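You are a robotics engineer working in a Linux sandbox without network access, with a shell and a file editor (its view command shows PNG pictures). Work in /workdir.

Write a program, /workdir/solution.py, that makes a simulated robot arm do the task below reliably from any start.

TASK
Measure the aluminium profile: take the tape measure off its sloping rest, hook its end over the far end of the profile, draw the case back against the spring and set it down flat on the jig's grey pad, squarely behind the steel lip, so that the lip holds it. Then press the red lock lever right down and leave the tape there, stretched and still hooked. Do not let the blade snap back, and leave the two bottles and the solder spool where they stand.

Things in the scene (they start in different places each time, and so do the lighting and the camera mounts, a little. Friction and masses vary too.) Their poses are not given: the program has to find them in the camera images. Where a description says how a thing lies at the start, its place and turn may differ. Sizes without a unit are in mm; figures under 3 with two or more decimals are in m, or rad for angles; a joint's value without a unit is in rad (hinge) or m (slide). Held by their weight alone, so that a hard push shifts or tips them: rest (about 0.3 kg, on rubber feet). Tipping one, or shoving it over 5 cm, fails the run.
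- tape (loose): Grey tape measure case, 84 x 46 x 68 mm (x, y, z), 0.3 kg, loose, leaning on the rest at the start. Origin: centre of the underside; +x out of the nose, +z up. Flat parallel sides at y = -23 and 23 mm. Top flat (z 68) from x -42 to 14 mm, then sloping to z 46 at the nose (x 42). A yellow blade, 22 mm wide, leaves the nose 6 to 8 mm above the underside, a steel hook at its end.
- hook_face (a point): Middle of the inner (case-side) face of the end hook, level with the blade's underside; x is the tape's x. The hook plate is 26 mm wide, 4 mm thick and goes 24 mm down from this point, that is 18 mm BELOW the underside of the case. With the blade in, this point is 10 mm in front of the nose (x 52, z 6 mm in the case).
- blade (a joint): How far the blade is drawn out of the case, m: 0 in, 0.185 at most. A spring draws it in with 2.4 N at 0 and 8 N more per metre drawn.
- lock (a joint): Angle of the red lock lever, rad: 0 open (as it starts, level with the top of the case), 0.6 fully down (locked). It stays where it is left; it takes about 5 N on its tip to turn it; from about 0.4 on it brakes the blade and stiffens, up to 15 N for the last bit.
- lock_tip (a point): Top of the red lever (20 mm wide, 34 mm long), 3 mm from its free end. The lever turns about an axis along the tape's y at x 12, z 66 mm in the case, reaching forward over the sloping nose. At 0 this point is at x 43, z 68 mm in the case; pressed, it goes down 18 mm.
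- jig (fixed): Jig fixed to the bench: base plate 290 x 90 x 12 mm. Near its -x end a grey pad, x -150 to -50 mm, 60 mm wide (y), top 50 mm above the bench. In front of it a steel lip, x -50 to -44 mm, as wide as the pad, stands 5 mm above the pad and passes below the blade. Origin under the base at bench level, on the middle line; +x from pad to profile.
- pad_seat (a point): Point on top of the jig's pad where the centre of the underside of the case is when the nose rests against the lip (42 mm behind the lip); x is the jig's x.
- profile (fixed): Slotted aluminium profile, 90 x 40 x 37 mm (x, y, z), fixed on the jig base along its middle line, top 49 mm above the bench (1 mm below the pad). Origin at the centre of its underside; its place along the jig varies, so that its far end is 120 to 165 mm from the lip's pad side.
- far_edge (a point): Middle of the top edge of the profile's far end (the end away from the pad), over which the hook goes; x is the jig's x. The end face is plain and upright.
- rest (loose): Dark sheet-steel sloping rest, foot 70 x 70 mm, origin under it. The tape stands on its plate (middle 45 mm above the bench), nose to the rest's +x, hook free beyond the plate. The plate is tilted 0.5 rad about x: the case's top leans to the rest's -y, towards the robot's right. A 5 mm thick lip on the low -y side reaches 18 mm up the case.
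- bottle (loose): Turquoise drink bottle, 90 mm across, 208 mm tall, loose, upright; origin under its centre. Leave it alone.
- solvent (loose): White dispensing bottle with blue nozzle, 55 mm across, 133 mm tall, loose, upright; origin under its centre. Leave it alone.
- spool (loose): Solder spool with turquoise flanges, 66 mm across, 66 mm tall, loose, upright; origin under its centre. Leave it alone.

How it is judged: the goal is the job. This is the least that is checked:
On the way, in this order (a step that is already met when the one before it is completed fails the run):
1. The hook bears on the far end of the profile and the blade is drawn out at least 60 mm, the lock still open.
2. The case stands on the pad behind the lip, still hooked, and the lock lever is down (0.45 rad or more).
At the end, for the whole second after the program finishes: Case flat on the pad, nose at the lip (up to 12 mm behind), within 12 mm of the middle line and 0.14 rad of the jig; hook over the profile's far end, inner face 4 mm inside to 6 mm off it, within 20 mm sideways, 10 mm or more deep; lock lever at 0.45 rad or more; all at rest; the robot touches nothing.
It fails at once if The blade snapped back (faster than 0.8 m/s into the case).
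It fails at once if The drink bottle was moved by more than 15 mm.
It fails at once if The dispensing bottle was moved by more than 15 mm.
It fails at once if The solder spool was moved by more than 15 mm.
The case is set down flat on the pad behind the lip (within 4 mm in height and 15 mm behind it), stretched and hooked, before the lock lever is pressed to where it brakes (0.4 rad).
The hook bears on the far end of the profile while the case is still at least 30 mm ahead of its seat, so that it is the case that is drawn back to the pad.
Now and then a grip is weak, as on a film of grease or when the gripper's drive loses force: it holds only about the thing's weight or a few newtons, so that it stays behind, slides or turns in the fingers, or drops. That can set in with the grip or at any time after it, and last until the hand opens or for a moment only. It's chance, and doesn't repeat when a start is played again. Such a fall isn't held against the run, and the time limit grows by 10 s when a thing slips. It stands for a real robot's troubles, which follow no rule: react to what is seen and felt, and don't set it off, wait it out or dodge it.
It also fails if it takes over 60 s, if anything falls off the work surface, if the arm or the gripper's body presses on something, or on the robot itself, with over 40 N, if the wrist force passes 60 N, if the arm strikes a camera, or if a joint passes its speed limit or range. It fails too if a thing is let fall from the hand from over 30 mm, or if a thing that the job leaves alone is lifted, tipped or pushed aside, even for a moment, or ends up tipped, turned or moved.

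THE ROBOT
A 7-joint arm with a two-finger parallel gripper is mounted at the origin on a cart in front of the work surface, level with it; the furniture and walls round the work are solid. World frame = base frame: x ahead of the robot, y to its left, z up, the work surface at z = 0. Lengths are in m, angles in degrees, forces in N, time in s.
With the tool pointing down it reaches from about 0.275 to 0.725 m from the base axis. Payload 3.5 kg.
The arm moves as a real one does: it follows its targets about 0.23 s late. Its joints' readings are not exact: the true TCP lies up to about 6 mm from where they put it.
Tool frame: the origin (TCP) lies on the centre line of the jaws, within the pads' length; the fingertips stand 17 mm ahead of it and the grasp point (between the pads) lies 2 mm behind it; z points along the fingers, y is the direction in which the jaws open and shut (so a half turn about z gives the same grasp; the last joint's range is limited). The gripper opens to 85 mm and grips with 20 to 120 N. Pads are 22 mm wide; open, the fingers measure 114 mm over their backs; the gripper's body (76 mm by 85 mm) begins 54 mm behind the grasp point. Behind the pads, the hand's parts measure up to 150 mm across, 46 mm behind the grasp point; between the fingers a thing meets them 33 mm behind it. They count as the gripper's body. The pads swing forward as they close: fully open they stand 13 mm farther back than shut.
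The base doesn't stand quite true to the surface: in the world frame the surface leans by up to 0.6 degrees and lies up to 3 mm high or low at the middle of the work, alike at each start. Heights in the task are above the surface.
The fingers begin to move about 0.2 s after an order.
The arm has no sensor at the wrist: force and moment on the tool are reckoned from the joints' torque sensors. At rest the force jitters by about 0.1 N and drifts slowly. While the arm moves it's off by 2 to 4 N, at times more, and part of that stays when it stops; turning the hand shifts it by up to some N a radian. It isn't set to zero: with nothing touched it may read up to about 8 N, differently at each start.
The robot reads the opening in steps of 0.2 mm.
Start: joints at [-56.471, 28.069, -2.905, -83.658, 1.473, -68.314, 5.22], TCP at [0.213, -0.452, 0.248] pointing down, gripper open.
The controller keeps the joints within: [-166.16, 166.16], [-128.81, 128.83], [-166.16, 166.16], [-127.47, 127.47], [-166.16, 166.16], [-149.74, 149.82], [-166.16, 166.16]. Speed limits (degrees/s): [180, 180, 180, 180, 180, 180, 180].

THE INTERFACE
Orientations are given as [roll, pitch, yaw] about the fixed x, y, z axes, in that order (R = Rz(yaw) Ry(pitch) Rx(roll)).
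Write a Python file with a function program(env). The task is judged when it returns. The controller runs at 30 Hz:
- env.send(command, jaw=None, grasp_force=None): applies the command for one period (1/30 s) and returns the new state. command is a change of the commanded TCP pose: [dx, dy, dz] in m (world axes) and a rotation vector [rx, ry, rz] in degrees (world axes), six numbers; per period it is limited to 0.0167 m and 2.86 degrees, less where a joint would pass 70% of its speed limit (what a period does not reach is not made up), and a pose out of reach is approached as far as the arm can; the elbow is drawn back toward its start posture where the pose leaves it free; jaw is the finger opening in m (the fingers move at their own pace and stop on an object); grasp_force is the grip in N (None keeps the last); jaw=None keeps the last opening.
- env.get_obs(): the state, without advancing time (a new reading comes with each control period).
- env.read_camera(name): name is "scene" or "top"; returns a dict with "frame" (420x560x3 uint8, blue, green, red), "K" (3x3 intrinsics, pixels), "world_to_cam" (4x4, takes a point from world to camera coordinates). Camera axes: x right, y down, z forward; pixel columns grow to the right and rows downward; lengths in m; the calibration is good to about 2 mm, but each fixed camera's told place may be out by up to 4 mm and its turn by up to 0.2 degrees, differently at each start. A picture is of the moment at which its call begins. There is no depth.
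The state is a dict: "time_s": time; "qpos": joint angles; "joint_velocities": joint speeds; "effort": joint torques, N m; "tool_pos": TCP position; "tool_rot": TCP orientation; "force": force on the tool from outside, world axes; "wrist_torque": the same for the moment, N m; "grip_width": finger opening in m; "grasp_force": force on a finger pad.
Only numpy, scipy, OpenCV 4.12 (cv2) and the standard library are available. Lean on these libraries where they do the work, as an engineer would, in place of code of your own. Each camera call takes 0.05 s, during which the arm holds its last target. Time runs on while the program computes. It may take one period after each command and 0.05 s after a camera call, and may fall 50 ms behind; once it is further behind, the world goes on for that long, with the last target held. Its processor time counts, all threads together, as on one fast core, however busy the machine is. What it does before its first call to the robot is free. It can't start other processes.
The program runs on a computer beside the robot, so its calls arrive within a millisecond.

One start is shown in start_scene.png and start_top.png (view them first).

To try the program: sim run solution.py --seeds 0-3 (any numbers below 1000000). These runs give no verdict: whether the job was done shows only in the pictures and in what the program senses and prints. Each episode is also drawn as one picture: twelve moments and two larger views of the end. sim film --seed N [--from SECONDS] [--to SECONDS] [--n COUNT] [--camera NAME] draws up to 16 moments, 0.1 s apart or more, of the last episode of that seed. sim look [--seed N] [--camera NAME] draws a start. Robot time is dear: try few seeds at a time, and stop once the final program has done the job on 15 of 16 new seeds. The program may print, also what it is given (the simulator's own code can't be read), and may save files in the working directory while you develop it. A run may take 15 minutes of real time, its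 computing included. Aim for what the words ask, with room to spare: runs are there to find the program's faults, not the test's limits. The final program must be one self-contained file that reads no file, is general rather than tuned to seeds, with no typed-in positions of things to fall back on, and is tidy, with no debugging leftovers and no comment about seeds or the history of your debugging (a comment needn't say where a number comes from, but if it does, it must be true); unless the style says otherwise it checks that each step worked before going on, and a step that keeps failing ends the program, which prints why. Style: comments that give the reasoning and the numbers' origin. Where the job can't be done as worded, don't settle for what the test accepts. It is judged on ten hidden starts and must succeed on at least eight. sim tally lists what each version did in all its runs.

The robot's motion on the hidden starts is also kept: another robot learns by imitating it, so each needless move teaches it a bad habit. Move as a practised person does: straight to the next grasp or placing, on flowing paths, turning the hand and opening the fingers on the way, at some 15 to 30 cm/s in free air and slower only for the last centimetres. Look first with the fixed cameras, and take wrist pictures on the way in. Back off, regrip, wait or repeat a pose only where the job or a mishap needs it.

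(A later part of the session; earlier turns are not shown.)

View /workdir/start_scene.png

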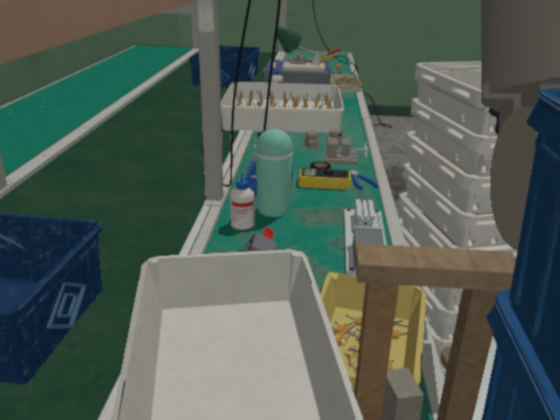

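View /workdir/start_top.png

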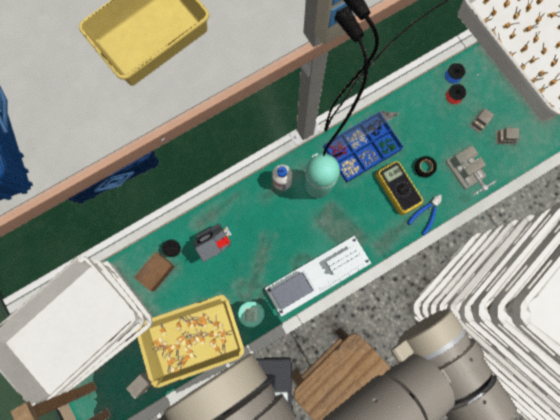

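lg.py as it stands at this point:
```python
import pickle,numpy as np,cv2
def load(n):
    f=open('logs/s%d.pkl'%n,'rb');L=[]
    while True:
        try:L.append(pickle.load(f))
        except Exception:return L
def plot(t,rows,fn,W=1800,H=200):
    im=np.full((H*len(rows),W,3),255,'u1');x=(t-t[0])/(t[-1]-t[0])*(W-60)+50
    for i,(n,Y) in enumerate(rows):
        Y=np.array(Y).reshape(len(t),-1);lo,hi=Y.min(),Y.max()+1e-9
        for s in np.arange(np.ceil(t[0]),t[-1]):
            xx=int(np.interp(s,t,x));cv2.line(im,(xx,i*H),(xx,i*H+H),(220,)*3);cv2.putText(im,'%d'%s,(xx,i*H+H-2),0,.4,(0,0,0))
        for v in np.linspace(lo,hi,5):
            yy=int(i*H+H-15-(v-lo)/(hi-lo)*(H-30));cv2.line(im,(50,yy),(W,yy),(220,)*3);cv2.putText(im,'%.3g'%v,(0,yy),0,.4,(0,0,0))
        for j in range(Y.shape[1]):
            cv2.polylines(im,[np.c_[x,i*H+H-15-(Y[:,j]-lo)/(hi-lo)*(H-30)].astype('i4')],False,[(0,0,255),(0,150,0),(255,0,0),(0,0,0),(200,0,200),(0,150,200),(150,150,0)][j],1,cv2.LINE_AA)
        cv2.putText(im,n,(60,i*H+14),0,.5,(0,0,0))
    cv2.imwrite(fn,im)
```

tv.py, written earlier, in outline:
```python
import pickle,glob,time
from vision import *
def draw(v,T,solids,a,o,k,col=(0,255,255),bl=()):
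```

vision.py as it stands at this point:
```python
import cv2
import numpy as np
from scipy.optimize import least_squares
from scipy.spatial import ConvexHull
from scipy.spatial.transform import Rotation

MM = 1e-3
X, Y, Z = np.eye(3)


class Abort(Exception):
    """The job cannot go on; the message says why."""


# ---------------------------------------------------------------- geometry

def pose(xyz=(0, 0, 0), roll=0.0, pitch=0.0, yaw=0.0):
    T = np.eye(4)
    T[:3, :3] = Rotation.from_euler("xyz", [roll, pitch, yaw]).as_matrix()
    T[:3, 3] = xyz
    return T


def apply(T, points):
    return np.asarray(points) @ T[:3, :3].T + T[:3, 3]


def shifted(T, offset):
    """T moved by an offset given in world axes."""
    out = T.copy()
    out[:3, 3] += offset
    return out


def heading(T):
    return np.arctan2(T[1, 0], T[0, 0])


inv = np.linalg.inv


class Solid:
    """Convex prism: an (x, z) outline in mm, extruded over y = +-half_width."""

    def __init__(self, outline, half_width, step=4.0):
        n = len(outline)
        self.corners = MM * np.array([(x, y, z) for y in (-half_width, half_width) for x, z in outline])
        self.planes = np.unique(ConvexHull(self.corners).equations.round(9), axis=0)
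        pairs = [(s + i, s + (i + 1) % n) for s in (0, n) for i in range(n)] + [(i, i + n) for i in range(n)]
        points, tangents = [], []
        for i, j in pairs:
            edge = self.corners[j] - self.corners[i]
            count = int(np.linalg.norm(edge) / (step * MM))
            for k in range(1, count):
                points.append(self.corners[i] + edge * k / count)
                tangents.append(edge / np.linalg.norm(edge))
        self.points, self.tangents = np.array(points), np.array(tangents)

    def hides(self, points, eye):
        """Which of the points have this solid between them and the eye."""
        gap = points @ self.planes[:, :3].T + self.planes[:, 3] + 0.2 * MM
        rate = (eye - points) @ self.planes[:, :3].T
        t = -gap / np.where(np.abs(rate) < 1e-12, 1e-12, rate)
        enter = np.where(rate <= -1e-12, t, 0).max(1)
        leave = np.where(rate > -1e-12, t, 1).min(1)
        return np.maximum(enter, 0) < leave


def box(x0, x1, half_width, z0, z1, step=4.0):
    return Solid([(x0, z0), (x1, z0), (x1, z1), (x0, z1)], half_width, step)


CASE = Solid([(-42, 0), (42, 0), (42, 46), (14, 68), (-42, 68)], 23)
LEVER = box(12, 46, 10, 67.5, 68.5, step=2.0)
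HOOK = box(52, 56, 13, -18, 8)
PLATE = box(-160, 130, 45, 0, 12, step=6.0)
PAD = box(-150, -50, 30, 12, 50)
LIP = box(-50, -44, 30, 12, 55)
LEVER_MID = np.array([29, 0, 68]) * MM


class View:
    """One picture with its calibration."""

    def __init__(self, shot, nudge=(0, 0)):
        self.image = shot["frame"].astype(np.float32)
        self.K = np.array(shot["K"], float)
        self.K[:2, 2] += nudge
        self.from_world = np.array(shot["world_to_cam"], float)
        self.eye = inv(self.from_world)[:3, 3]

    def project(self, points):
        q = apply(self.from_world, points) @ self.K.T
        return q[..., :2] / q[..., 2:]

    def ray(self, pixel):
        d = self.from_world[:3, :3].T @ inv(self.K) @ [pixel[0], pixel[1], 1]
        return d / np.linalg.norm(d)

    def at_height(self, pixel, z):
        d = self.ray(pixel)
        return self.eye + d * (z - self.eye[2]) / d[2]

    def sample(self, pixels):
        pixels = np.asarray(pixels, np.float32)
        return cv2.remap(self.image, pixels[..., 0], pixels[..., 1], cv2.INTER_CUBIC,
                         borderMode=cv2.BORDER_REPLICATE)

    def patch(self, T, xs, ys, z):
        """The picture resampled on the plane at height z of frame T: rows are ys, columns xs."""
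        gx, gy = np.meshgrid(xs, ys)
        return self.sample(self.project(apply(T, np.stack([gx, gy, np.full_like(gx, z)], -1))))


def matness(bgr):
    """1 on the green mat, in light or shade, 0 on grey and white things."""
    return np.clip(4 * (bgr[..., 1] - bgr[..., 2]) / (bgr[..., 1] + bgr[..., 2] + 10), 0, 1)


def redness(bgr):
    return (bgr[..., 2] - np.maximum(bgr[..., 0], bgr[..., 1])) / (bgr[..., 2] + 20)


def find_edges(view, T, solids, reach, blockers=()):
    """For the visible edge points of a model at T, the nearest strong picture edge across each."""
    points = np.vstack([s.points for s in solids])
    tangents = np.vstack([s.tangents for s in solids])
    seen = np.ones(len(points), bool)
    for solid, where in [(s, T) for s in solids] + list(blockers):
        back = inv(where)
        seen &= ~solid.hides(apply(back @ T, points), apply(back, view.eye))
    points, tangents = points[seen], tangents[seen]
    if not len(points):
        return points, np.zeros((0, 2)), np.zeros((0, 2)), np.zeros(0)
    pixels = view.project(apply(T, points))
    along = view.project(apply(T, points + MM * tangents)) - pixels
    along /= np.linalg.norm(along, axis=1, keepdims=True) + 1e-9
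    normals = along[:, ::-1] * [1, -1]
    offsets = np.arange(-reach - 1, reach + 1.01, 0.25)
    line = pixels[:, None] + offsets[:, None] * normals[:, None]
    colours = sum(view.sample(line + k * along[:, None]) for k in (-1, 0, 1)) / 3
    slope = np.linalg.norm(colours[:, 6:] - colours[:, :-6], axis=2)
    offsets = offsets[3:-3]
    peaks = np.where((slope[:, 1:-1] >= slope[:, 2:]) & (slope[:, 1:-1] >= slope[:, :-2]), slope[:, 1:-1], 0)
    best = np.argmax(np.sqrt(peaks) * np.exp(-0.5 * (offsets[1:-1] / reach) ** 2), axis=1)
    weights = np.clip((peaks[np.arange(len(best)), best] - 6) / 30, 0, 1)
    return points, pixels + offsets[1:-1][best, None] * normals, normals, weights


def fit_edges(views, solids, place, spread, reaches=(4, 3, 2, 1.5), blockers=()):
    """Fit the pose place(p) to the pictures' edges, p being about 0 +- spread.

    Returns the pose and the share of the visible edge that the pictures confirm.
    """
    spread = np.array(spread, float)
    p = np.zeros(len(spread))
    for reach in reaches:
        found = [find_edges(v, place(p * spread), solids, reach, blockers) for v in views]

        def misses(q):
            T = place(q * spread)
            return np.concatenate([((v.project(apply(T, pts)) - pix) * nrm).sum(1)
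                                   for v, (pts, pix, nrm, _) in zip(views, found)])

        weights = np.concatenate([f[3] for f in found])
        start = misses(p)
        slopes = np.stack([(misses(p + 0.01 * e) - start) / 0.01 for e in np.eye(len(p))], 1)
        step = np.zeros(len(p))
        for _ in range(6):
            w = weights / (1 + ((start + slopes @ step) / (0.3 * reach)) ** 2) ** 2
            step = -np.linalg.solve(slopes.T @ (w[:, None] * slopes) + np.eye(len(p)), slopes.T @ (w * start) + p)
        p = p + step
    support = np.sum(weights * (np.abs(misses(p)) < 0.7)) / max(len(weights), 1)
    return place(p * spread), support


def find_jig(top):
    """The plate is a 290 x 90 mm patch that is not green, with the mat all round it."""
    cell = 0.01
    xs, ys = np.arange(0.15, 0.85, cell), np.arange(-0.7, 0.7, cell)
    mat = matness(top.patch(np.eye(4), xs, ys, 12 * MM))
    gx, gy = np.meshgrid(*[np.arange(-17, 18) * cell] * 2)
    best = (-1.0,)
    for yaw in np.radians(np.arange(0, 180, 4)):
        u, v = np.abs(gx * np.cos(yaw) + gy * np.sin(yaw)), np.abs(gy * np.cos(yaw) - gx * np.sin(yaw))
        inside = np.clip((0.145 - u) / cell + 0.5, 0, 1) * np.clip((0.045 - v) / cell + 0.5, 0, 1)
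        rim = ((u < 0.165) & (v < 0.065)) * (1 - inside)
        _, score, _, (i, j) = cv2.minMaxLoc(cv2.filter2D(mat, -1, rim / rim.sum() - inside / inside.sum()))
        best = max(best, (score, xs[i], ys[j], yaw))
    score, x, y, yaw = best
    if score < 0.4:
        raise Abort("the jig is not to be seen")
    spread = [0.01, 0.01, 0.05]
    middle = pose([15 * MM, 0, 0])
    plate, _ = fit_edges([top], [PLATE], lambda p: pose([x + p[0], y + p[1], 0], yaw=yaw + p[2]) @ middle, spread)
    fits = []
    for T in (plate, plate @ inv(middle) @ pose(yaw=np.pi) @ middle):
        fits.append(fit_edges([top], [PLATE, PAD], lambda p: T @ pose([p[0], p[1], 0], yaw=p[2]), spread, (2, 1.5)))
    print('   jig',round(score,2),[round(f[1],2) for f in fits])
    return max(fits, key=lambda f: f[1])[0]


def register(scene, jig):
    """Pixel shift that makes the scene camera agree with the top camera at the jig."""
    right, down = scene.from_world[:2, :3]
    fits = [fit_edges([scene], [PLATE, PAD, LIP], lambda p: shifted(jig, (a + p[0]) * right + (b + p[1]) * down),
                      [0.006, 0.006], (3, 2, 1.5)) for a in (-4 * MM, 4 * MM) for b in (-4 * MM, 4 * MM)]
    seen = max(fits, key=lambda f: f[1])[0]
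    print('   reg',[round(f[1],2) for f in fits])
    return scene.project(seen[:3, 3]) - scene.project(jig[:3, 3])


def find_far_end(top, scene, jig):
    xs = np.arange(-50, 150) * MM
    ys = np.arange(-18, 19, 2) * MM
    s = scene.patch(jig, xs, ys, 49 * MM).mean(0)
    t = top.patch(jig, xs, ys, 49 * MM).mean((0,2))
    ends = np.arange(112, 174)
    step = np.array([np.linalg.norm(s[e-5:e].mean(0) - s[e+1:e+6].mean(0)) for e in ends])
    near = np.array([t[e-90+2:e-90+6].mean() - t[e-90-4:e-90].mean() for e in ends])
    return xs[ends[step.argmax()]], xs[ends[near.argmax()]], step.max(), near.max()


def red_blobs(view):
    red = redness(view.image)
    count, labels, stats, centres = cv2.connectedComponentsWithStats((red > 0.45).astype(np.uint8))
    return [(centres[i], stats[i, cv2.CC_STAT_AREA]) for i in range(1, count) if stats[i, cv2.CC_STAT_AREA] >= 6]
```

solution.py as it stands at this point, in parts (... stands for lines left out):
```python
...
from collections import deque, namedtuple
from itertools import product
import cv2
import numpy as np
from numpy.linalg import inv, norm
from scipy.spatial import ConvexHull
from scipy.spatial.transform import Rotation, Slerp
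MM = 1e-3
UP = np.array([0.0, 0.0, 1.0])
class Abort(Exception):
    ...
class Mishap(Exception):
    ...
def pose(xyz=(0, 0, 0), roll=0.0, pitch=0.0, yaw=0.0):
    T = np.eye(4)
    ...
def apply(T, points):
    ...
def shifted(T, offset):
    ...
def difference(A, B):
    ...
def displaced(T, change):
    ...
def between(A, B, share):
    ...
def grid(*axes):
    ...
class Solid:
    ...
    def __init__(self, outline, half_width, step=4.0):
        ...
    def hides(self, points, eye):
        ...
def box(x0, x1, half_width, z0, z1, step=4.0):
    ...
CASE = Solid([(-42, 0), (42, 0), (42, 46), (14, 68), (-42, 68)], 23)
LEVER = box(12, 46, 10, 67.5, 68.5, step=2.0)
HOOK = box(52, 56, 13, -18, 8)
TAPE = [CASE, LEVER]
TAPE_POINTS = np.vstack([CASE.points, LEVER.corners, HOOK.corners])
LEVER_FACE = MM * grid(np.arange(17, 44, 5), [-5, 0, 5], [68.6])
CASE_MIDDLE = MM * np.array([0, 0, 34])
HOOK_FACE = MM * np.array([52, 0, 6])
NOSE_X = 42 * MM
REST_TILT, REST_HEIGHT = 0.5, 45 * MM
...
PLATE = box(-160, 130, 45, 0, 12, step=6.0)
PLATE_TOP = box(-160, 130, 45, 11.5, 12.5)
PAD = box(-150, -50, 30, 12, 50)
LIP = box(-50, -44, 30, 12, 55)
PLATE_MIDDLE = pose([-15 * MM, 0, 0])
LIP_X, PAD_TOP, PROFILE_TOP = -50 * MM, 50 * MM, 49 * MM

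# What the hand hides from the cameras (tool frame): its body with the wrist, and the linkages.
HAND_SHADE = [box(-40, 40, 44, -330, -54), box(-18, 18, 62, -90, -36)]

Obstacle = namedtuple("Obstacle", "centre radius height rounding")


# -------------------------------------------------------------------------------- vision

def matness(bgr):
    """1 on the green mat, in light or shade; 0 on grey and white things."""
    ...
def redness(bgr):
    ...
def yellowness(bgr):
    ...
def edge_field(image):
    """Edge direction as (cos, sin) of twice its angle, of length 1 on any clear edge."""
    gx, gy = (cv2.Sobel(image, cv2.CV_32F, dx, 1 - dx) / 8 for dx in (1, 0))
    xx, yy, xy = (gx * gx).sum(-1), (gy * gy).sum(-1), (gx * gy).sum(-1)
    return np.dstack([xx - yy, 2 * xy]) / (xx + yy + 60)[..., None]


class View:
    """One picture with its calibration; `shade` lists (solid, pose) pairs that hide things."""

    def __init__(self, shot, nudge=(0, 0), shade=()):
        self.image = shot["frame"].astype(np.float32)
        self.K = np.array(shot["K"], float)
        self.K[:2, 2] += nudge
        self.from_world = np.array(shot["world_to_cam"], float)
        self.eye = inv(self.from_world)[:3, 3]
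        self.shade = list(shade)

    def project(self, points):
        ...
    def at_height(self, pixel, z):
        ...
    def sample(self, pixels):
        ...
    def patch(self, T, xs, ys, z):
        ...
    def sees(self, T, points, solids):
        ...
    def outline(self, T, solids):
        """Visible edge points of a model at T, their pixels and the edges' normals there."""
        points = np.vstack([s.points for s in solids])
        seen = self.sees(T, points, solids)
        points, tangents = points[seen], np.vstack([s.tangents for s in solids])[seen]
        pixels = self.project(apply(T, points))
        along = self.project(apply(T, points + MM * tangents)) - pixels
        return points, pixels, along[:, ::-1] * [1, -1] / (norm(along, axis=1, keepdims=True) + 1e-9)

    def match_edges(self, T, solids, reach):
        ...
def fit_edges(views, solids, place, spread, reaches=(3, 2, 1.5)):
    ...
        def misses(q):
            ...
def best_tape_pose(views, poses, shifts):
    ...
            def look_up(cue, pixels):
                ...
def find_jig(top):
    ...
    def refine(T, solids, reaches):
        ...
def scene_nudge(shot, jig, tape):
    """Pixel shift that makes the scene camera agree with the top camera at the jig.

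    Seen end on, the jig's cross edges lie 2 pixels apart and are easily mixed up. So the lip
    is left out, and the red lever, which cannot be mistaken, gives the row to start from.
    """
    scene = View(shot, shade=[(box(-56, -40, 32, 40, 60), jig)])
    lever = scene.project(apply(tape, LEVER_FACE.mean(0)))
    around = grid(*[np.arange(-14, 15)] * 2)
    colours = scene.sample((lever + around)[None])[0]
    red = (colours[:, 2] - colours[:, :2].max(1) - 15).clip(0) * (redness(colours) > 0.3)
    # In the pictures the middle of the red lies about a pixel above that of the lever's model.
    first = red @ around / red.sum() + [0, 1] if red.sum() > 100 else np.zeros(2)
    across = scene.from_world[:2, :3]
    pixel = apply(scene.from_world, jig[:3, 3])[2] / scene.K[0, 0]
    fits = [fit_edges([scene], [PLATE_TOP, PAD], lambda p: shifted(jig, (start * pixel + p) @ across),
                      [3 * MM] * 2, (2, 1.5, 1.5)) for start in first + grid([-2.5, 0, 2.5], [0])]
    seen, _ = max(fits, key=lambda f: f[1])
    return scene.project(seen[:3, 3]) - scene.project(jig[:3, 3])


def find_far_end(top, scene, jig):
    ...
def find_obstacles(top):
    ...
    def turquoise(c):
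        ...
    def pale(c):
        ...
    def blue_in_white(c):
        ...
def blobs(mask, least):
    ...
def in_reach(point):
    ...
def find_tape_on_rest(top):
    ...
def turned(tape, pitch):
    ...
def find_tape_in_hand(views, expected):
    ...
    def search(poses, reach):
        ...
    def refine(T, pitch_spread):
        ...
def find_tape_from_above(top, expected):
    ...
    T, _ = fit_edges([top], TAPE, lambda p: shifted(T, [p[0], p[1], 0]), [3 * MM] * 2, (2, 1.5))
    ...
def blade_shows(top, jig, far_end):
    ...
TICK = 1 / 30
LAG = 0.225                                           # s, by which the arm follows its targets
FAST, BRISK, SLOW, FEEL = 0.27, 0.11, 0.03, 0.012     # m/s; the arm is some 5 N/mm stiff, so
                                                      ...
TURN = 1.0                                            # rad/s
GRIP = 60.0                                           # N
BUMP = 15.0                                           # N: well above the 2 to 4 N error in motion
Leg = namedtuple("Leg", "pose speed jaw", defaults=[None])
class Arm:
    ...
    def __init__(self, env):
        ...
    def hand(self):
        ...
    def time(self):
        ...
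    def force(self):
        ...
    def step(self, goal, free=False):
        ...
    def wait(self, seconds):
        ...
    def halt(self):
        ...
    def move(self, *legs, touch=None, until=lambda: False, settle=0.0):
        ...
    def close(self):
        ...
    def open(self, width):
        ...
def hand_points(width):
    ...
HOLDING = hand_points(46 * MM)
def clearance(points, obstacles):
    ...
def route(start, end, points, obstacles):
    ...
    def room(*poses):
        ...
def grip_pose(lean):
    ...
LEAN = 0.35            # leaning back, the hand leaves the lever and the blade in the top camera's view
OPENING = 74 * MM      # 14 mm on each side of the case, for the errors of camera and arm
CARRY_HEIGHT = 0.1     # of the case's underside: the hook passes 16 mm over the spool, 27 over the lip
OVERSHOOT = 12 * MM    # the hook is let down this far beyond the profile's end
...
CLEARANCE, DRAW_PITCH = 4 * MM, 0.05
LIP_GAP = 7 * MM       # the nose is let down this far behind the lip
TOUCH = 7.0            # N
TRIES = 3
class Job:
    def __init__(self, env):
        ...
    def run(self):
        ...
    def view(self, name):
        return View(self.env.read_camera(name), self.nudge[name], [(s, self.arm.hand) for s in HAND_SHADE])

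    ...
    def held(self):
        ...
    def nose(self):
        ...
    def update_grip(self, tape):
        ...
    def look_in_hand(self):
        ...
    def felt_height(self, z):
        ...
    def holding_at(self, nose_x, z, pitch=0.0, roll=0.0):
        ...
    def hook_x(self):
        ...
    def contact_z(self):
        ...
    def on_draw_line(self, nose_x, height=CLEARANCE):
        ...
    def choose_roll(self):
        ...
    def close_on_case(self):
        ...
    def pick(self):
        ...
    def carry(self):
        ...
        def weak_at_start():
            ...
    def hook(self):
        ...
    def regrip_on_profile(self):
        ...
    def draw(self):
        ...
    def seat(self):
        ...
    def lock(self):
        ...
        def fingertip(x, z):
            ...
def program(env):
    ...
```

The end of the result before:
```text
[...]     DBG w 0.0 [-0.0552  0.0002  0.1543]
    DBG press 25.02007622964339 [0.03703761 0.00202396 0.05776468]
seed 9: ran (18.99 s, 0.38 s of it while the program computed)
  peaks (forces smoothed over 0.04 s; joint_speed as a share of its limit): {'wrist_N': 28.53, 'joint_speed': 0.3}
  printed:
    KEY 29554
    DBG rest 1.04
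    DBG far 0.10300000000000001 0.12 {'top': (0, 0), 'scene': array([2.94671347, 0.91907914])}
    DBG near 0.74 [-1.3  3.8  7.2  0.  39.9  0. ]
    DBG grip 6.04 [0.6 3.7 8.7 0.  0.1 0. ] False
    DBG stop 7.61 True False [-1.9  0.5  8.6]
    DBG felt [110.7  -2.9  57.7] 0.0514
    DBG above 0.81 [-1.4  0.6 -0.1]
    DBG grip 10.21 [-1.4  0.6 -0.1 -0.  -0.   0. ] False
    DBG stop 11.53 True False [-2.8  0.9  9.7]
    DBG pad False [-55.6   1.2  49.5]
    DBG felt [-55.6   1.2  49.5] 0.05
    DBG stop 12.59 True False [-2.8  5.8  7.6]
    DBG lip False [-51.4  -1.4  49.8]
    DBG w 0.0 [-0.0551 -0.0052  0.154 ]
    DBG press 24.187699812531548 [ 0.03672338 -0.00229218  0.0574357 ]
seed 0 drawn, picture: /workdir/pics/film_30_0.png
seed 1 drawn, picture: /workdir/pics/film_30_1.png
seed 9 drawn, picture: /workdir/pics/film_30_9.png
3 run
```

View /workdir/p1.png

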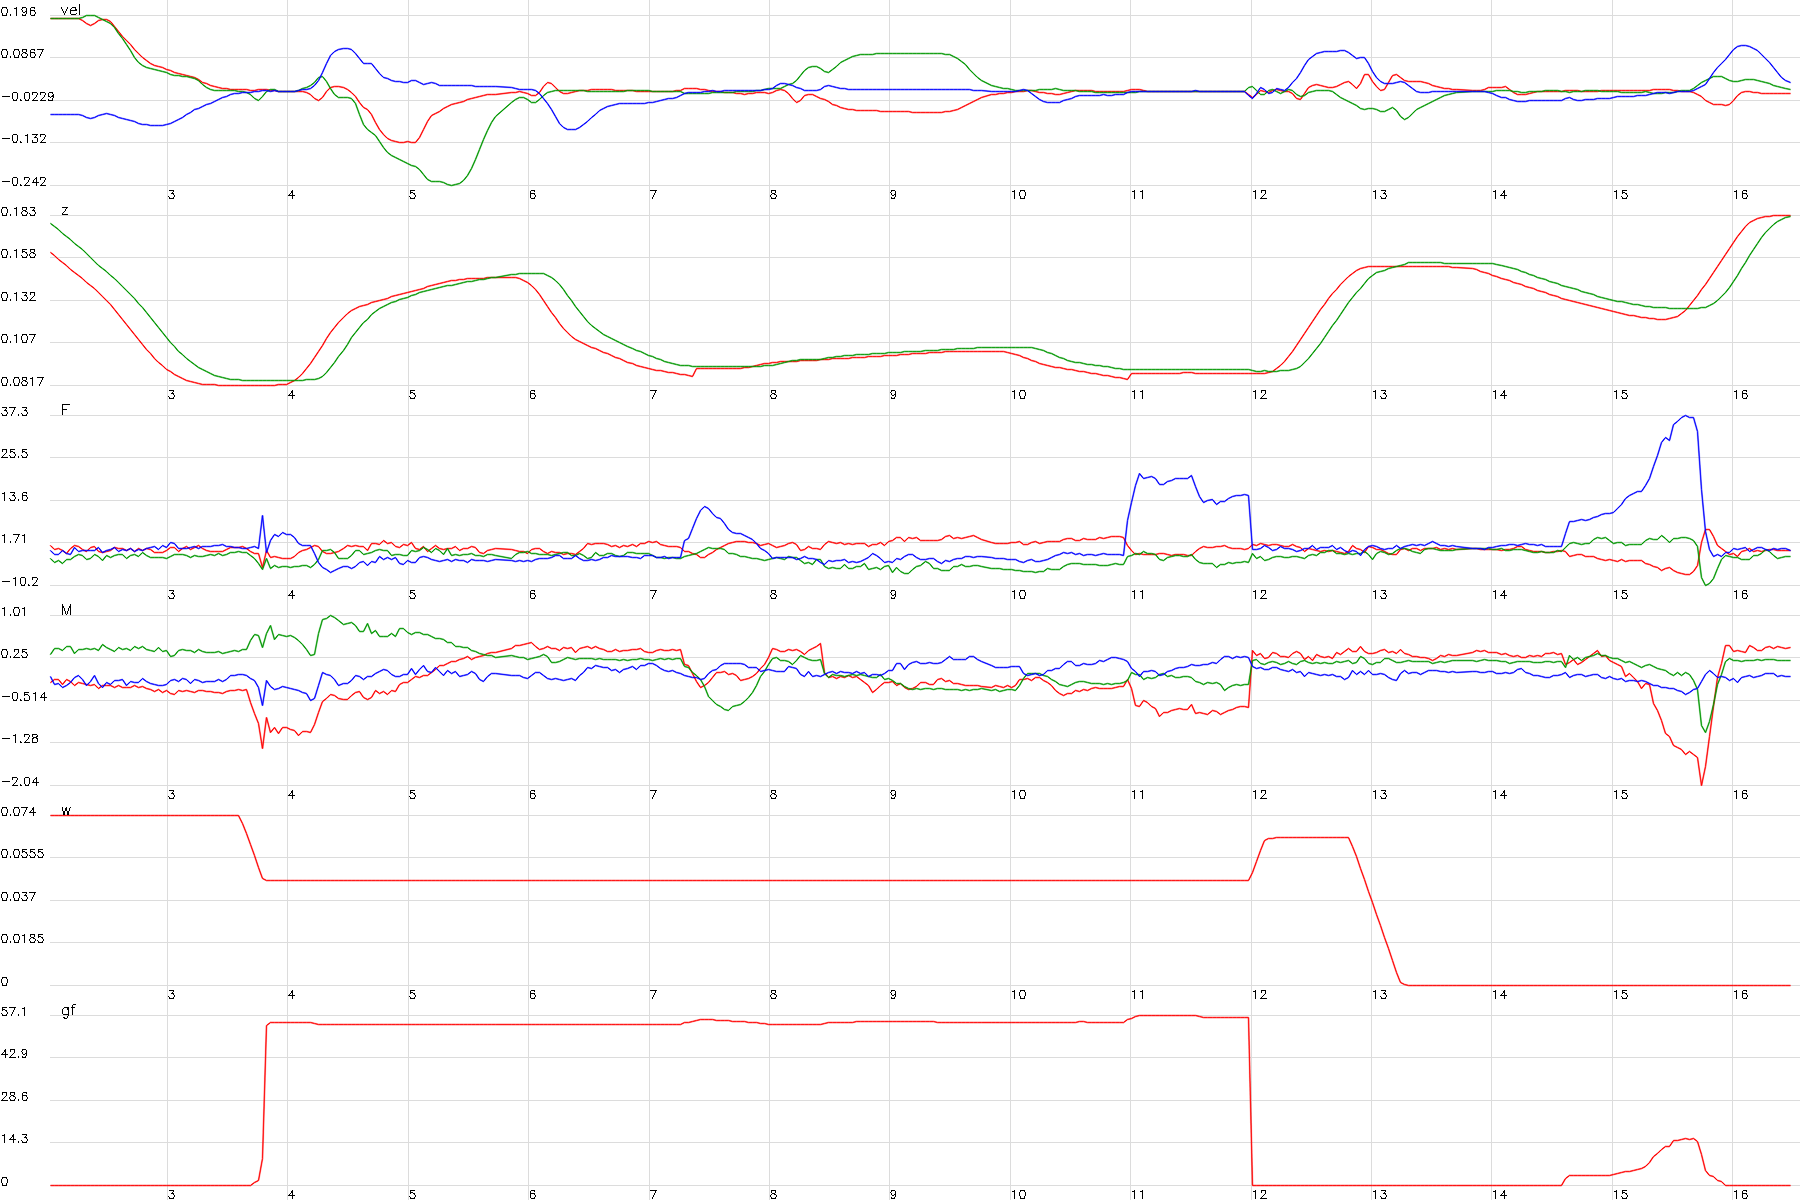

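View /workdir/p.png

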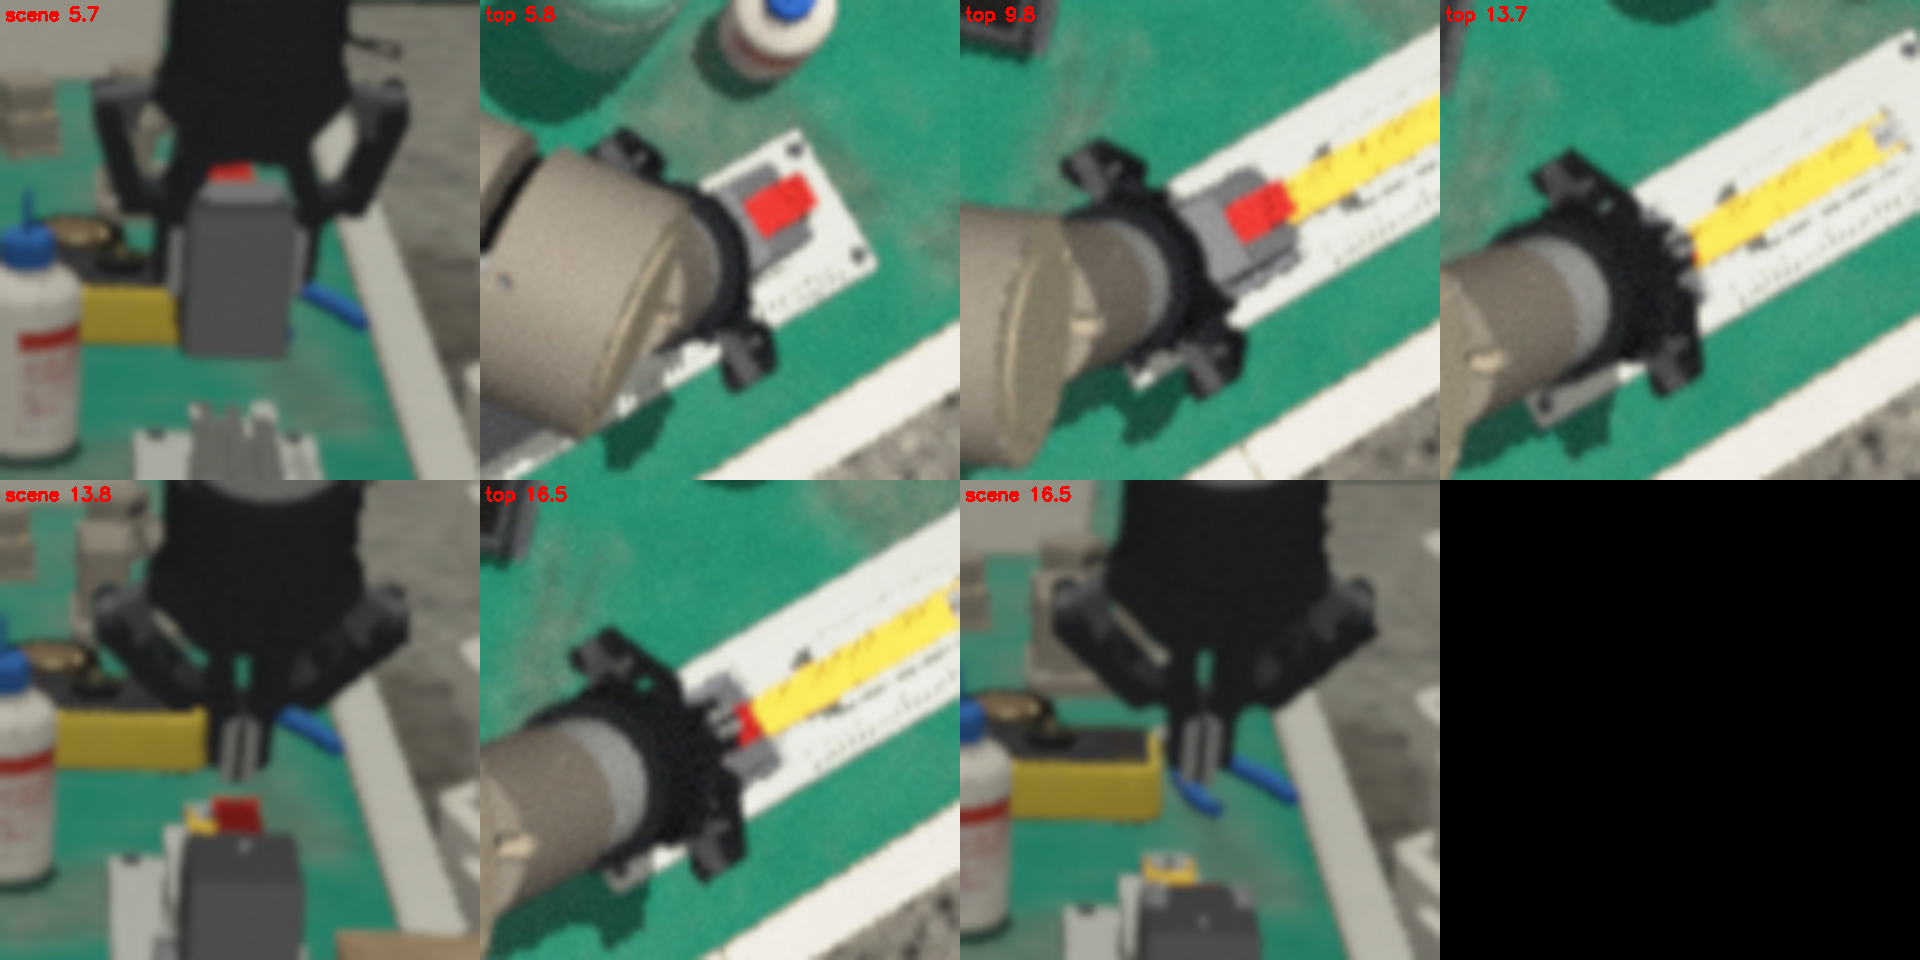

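```bash
cd /workdir; cat > ih.py <<'E'
from lg import *
from solution import *
import solution,sys
from tv import crop
solution.print=lambda *a:None
def job(n):
    L=load(n);S=[l for l in L if l[0]!='cmd']
    class E:
        def read_camera(s,k):return [l for l in S if l[0]==k][0][2]
        def get_obs(s):return S[0][1]
    return Job(E()),L,S
def H(o):return pose(o['tool_pos'],*np.radians(o['tool_rot']))
def V(j,l,h=None):return View(l[2],j.nudge[l[0]],[(s,H(l[1]) if h is None else h) for s in HAND_SHADE])
def show(v,T,k=8,w=60,P=None):
    a,o=crop(v,apply(T,CASE_MIDDLE) if P is None else P,w,w,k)
    for p in v.outline(T,TAPE)[1]: cv2.circle(a,tuple(((p-o+.5)*k).astype(int)),1,(0,255,255),-1)
    return a
if __name__=='__main__':
  R=[]
  for n in (0,1,9):
    j,L,S=job(n);h=H(S[2][1]);T=shifted(h@inv(j.grip),[0,0,.003])
    T=find_tape_from_above(V(j,S[3],h),T)
    r=[show(V(j,S[2]),T),show(V(j,S[3],h),T)]
    if n:
      for l in (S[5],S[7]):
        v=V(j,l);a,o=crop(v,H(l[1])[:3,3],40,40,12)
        for p in v.project(apply(H(l[1]),MM*grid([-11,11],[-7,0,7],[17]))): cv2.circle(a,tuple(((p-o+.5)*12).astype(int)),2,(0,255,0),-1)
        for p in v.project(apply(j.jig,MM*grid([-50],[-30,-20,20,30],[55]))): cv2.circle(a,tuple(((p-o+.5)*12).astype(int)),2,(255,0,0),-1)
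        r.append(a)
      t0,t1=S[6][1]['time_s'],S[7][1]['time_s']
      C=[l[1] for l in L if l[0]=='cmd' and t0<l[1]['time_s']<t1];f0=C[0]['force']
      print(n,[(round(float(apply(inv(j.jig)@H(o),[-.011,0,.017])[2])*1e3-50,1),round(float((o['force']-f0)[2]))) for o in C[12:62]])
    else: r+=[r[0]*0]*2
    R.append(np.hstack(r))
  cv2.imwrite('p.png',np.vstack(R))
E
python3 ih.py
```

View /workdir/p.png

```text
1 [(79.3, 1), (78.4, 1), (77.5, 1), (76.7, 1), (75.9, 1), (75.2, 1), (74.4, 0), (73.5, 1), (72.7, 0), (71.9, 1), (71.1, 1), (70.3, 4), (69.8, 8), (69.1, 7), (68.4, 8), (67.5, 8), (66.8, 8), (66.0, 8), (65.3, 9), (64.6, 9), (63.9, 9), (63.3, 10), (62.7, 10), (62.2, 10), (61.6, 11), (61.1, 12), (60.7, 14), (60.2, 15), (59.8, 15), (59.3, 16), (58.9, 16), (58.5, 18), (58.2, 19), (57.9, 23), (57.8, 26), (57.6, 30), (57.5, 31), (57.4, 30), (57.2, 35), (57.2, 35), (57.2, 37), (57.1, 37), (57.1, 36), (57.1, 37), (57.2, 33), (57.6, 16), (58.0, 5), (58.8, 0), (60.2, -2), (62.1, -2)]
9 [(80.0, -1), (79.0, 0), (78.0, 0), (77.1, 0), (76.3, 0), (75.5, 0), (74.7, 1), (73.9, 0), (73.0, 0), (72.2, 0), (71.4, 0), (70.7, 4), (70.2, 5), (69.6, 6), (68.8, 6), (68.0, 6), (67.2, 6), (66.5, 6), (65.7, 6), (65.0, 6), (64.3, 6), (63.7, 7), (63.0, 7), (62.5, 7), (61.9, 7), (61.3, 7), (60.7, 7), (60.1, 8), (59.6, 10), (59.2, 13), (58.9, 15), (58.6, 17), (58.3, 19), (58.0, 21), (57.7, 22), (57.4, 24), (57.2, 25), (57.0, 26), (56.8, 27), (56.6, 27), (56.5, 28), (56.4, 28), (56.4, 28), (56.4, 28), (56.4, 28), (56.5, 25), (56.9, 19), (57.6, 14), (58.8, 3), (59.7, -2)]
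```

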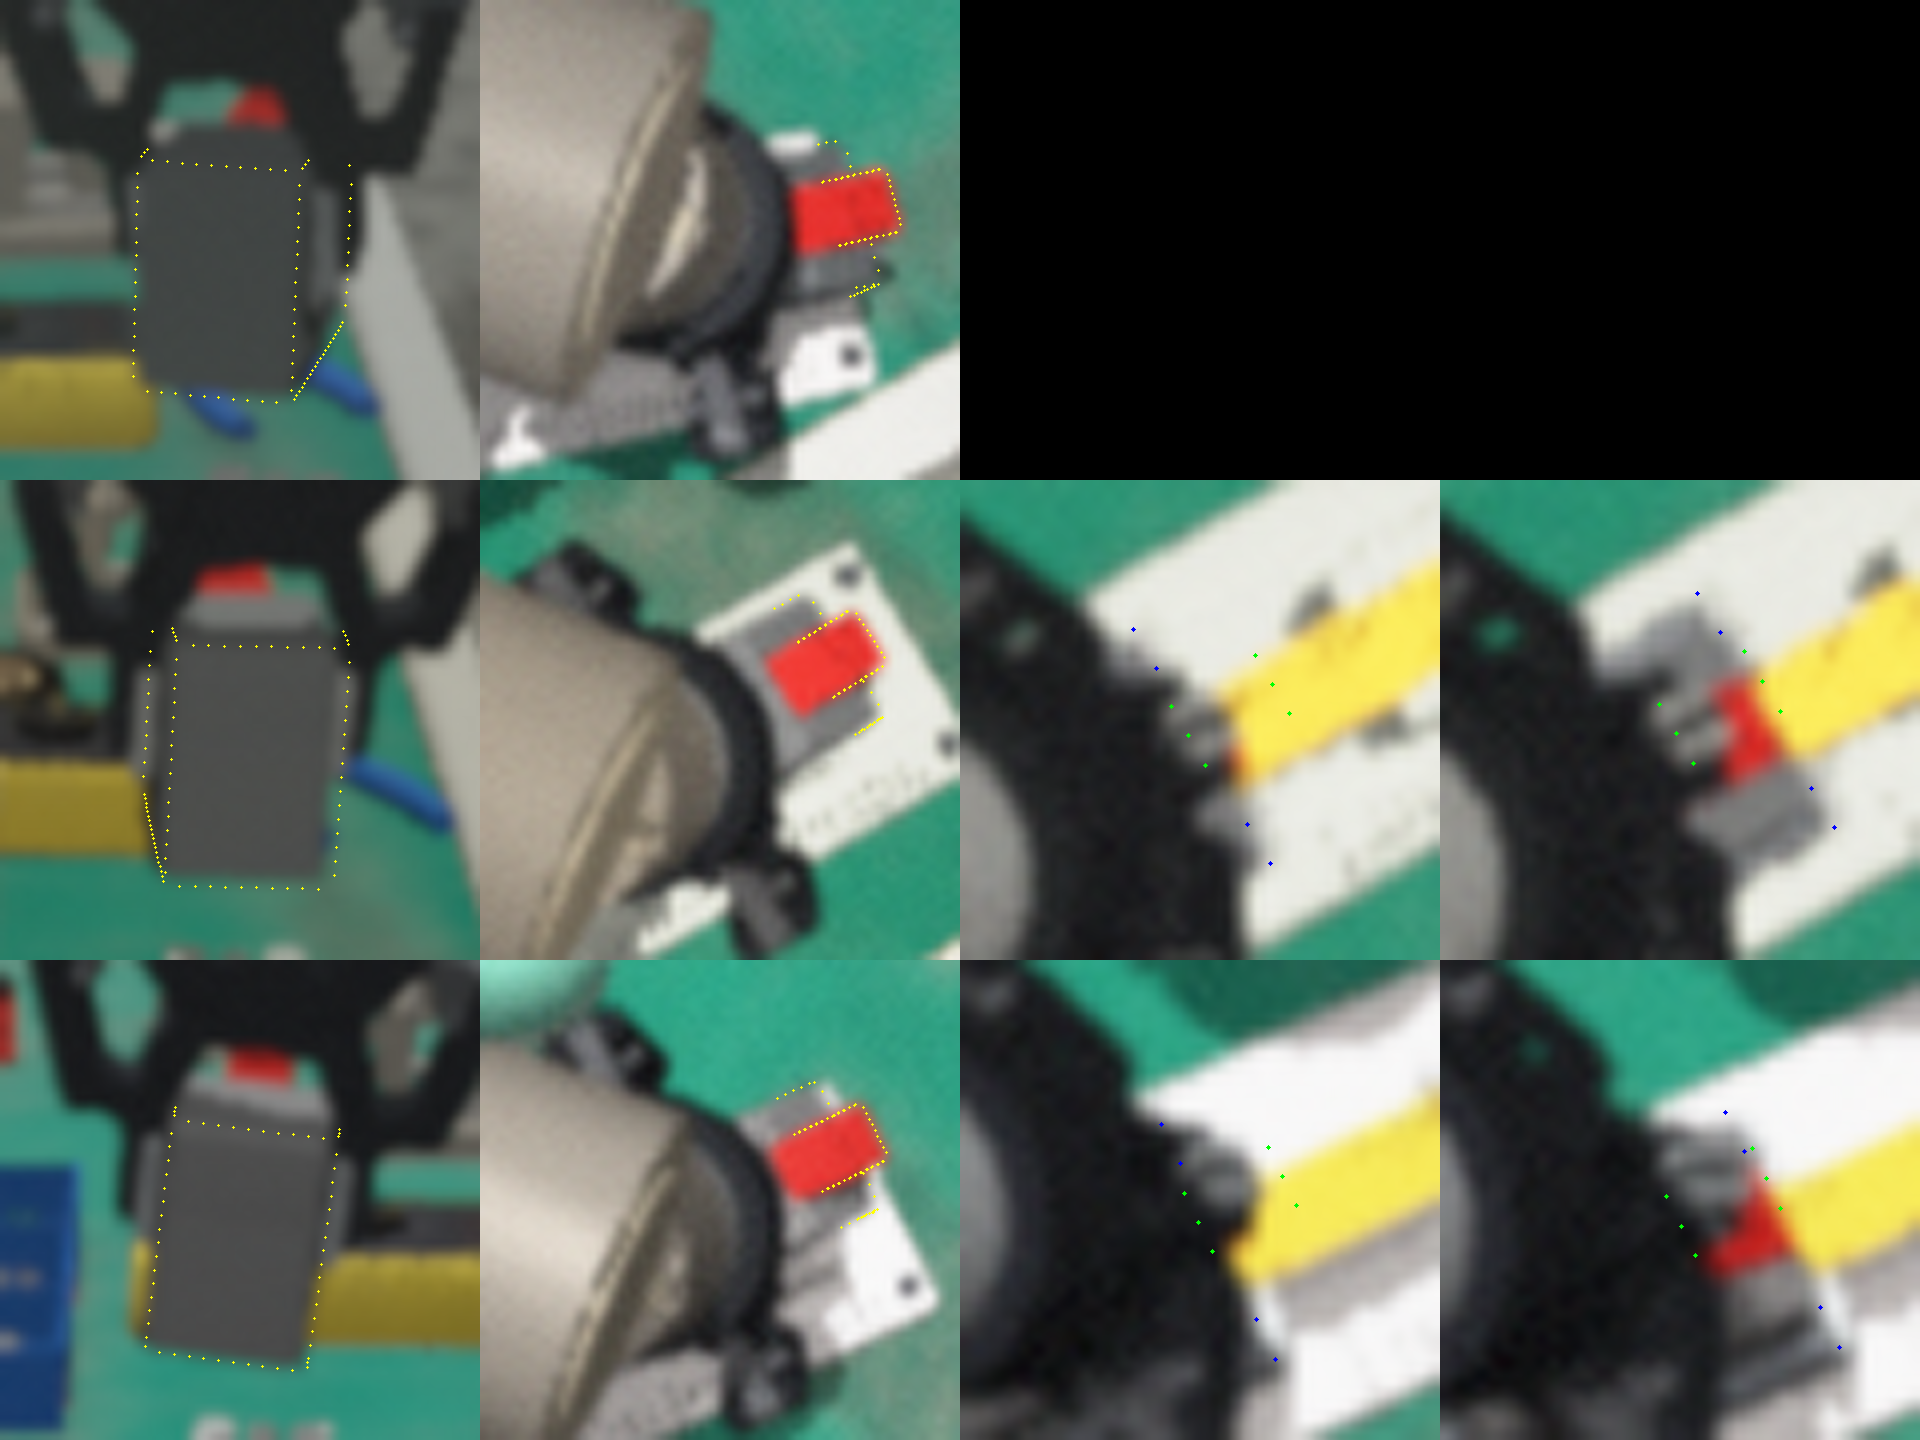

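```bash
cd /workdir; python3 - <<'E'
s=open('solution.py').read()
def cut(a,b,new):
    global s
    i=s.index(a);j=s.index(b,i) if b else len(s);s=s[:i]+new+s[j:]
cut("# What the hand hides","Obstacle = ",'''# What the hand hides from the cameras, as (solid, pose in the tool frame): wrist, palm, fingers.
HAND_SHADE = [(box(-40, 40, 44, -330, -90), pose()), (box(-30, 30, 40, -90, -57), pose()),
              (box(-11, 11, 8, -57, 15), pose([0, 29 * MM, 0])), (box(-11, 11, 8, -57, 15), pose([0, -29 * MM, 0]))]
# The hand's shadow wipes out the case's rear top edge and draws a false one beside it.
REAR_EDGE = box(-43, -41, 22, 67, 69, step=1.0)

''')
s=s.replace("[(s, self.arm.hand) for s in HAND_SHADE])","[(solid, self.arm.hand @ T) for solid, T in HAND_SHADE])")
s=s.replace('''        seen = self.sees(T, points, solids)
''','''        seen = self.sees(T, points, solids + self.masks)
''').replace("nudge=(0, 0), shade=()):","nudge=(0, 0), shade=(), masks=()):").replace("        self.shade = list(shade)\n","        self.shade, self.masks = list(shade), list(masks)\n")
s=s.replace('''"""One picture with its calibration; `shade` lists (solid, pose) pairs that hide things."""''','''"""One picture with its calibration.

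    `shade` lists (solid, pose) pairs that hide things; `masks` are solids that move with a
    model and cover those of its edges that are not to be trusted.
    """''')
s=s.replace("for solid, T in HAND_SHADE])","for solid, T in HAND_SHADE], [REAR_EDGE])")
s=s.replace("View(shot, shade=[(box(-56, -40, 32, 40, 60), jig)])","View(shot, masks=[box(-56, -40, 32, 40, 60)])")
open('solution.py','w').write(s)
s=open('ih.py').read()
s=s.replace("[(s,H(l[1]) if h is None else h) for s in HAND_SHADE])","[(s,(H(l[1]) if h is None else h)@T) for s,T in HAND_SHADE],[REAR_EDGE])")
open('ih.py','w').write(s)
E
cat > ih2.py <<'E'
from ih import *
R=[]
for n in map(int,sys.argv[1:]):
    solution.print=lambda *a:None
    j,L,S=job(n);h=H(S[2][1]);E=h@inv(j.grip);vs=[V(j,S[2]),V(j,S[3],h)]
    solution.print=print
    T=find_tape_in_hand(vs,E)
    al=np.arange(-40,41,2.5);sh=MM*grid(al,np.arange(-10,11,2.5),al)@E[:3,:3].T
    print(n,np.round(difference(np.eye(4),inv(E)@T)*1e3,1),[round(float(best_tape_pose(vs,[turned(E,p)],sh)[0]),2) for p in np.arange(-8,9)*.1])
    R.append(np.hstack([show(v,T,5) for v in vs]))
while len(R)%3:R.append(R[0]*0)
cv2.imwrite('p.png',np.vstack([np.hstack(R[i:i+3]) for i in range(0,len(R),3)]))
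E
python3 ih2.py 0 1 9
```

View /workdir/p.png

```text
DBG near 0.74 [-2.1  1.7  2.8 -0.  50.3 -0. ]
0 [ 0.4  1.6  3.4 -0.   0.1  0. ] [0.32, 0.35, 0.45, 0.43, 0.51, 0.49, 0.65, 0.7, 0.74, 0.75, 0.68, 0.61, 0.61, 0.55, 0.53, 0.55, 0.6]
DBG near 0.77 [-3.2 -1.8  4.5  0.  29.2  0. ]
1 [-1.7 -1.8  5.2 -0.   0.   0. ] [0.43, 0.39, 0.42, 0.51, 0.56, 0.6, 0.69, 0.76, 0.77, 0.82, 0.8, 0.74, 0.6, 0.62, 0.65, 0.71, 0.72]
DBG near 0.81 [ 0.   3.9  2.   0.  42.6 -0. ]
9 [2.2 3.8 3.1 0.  0.  0. ] [0.5, 0.45, 0.43, 0.49, 0.59, 0.65, 0.67, 0.77, 0.81, 0.86, 0.88, 0.67, 0.69, 0.68, 0.72, 0.7, 0.7]
```

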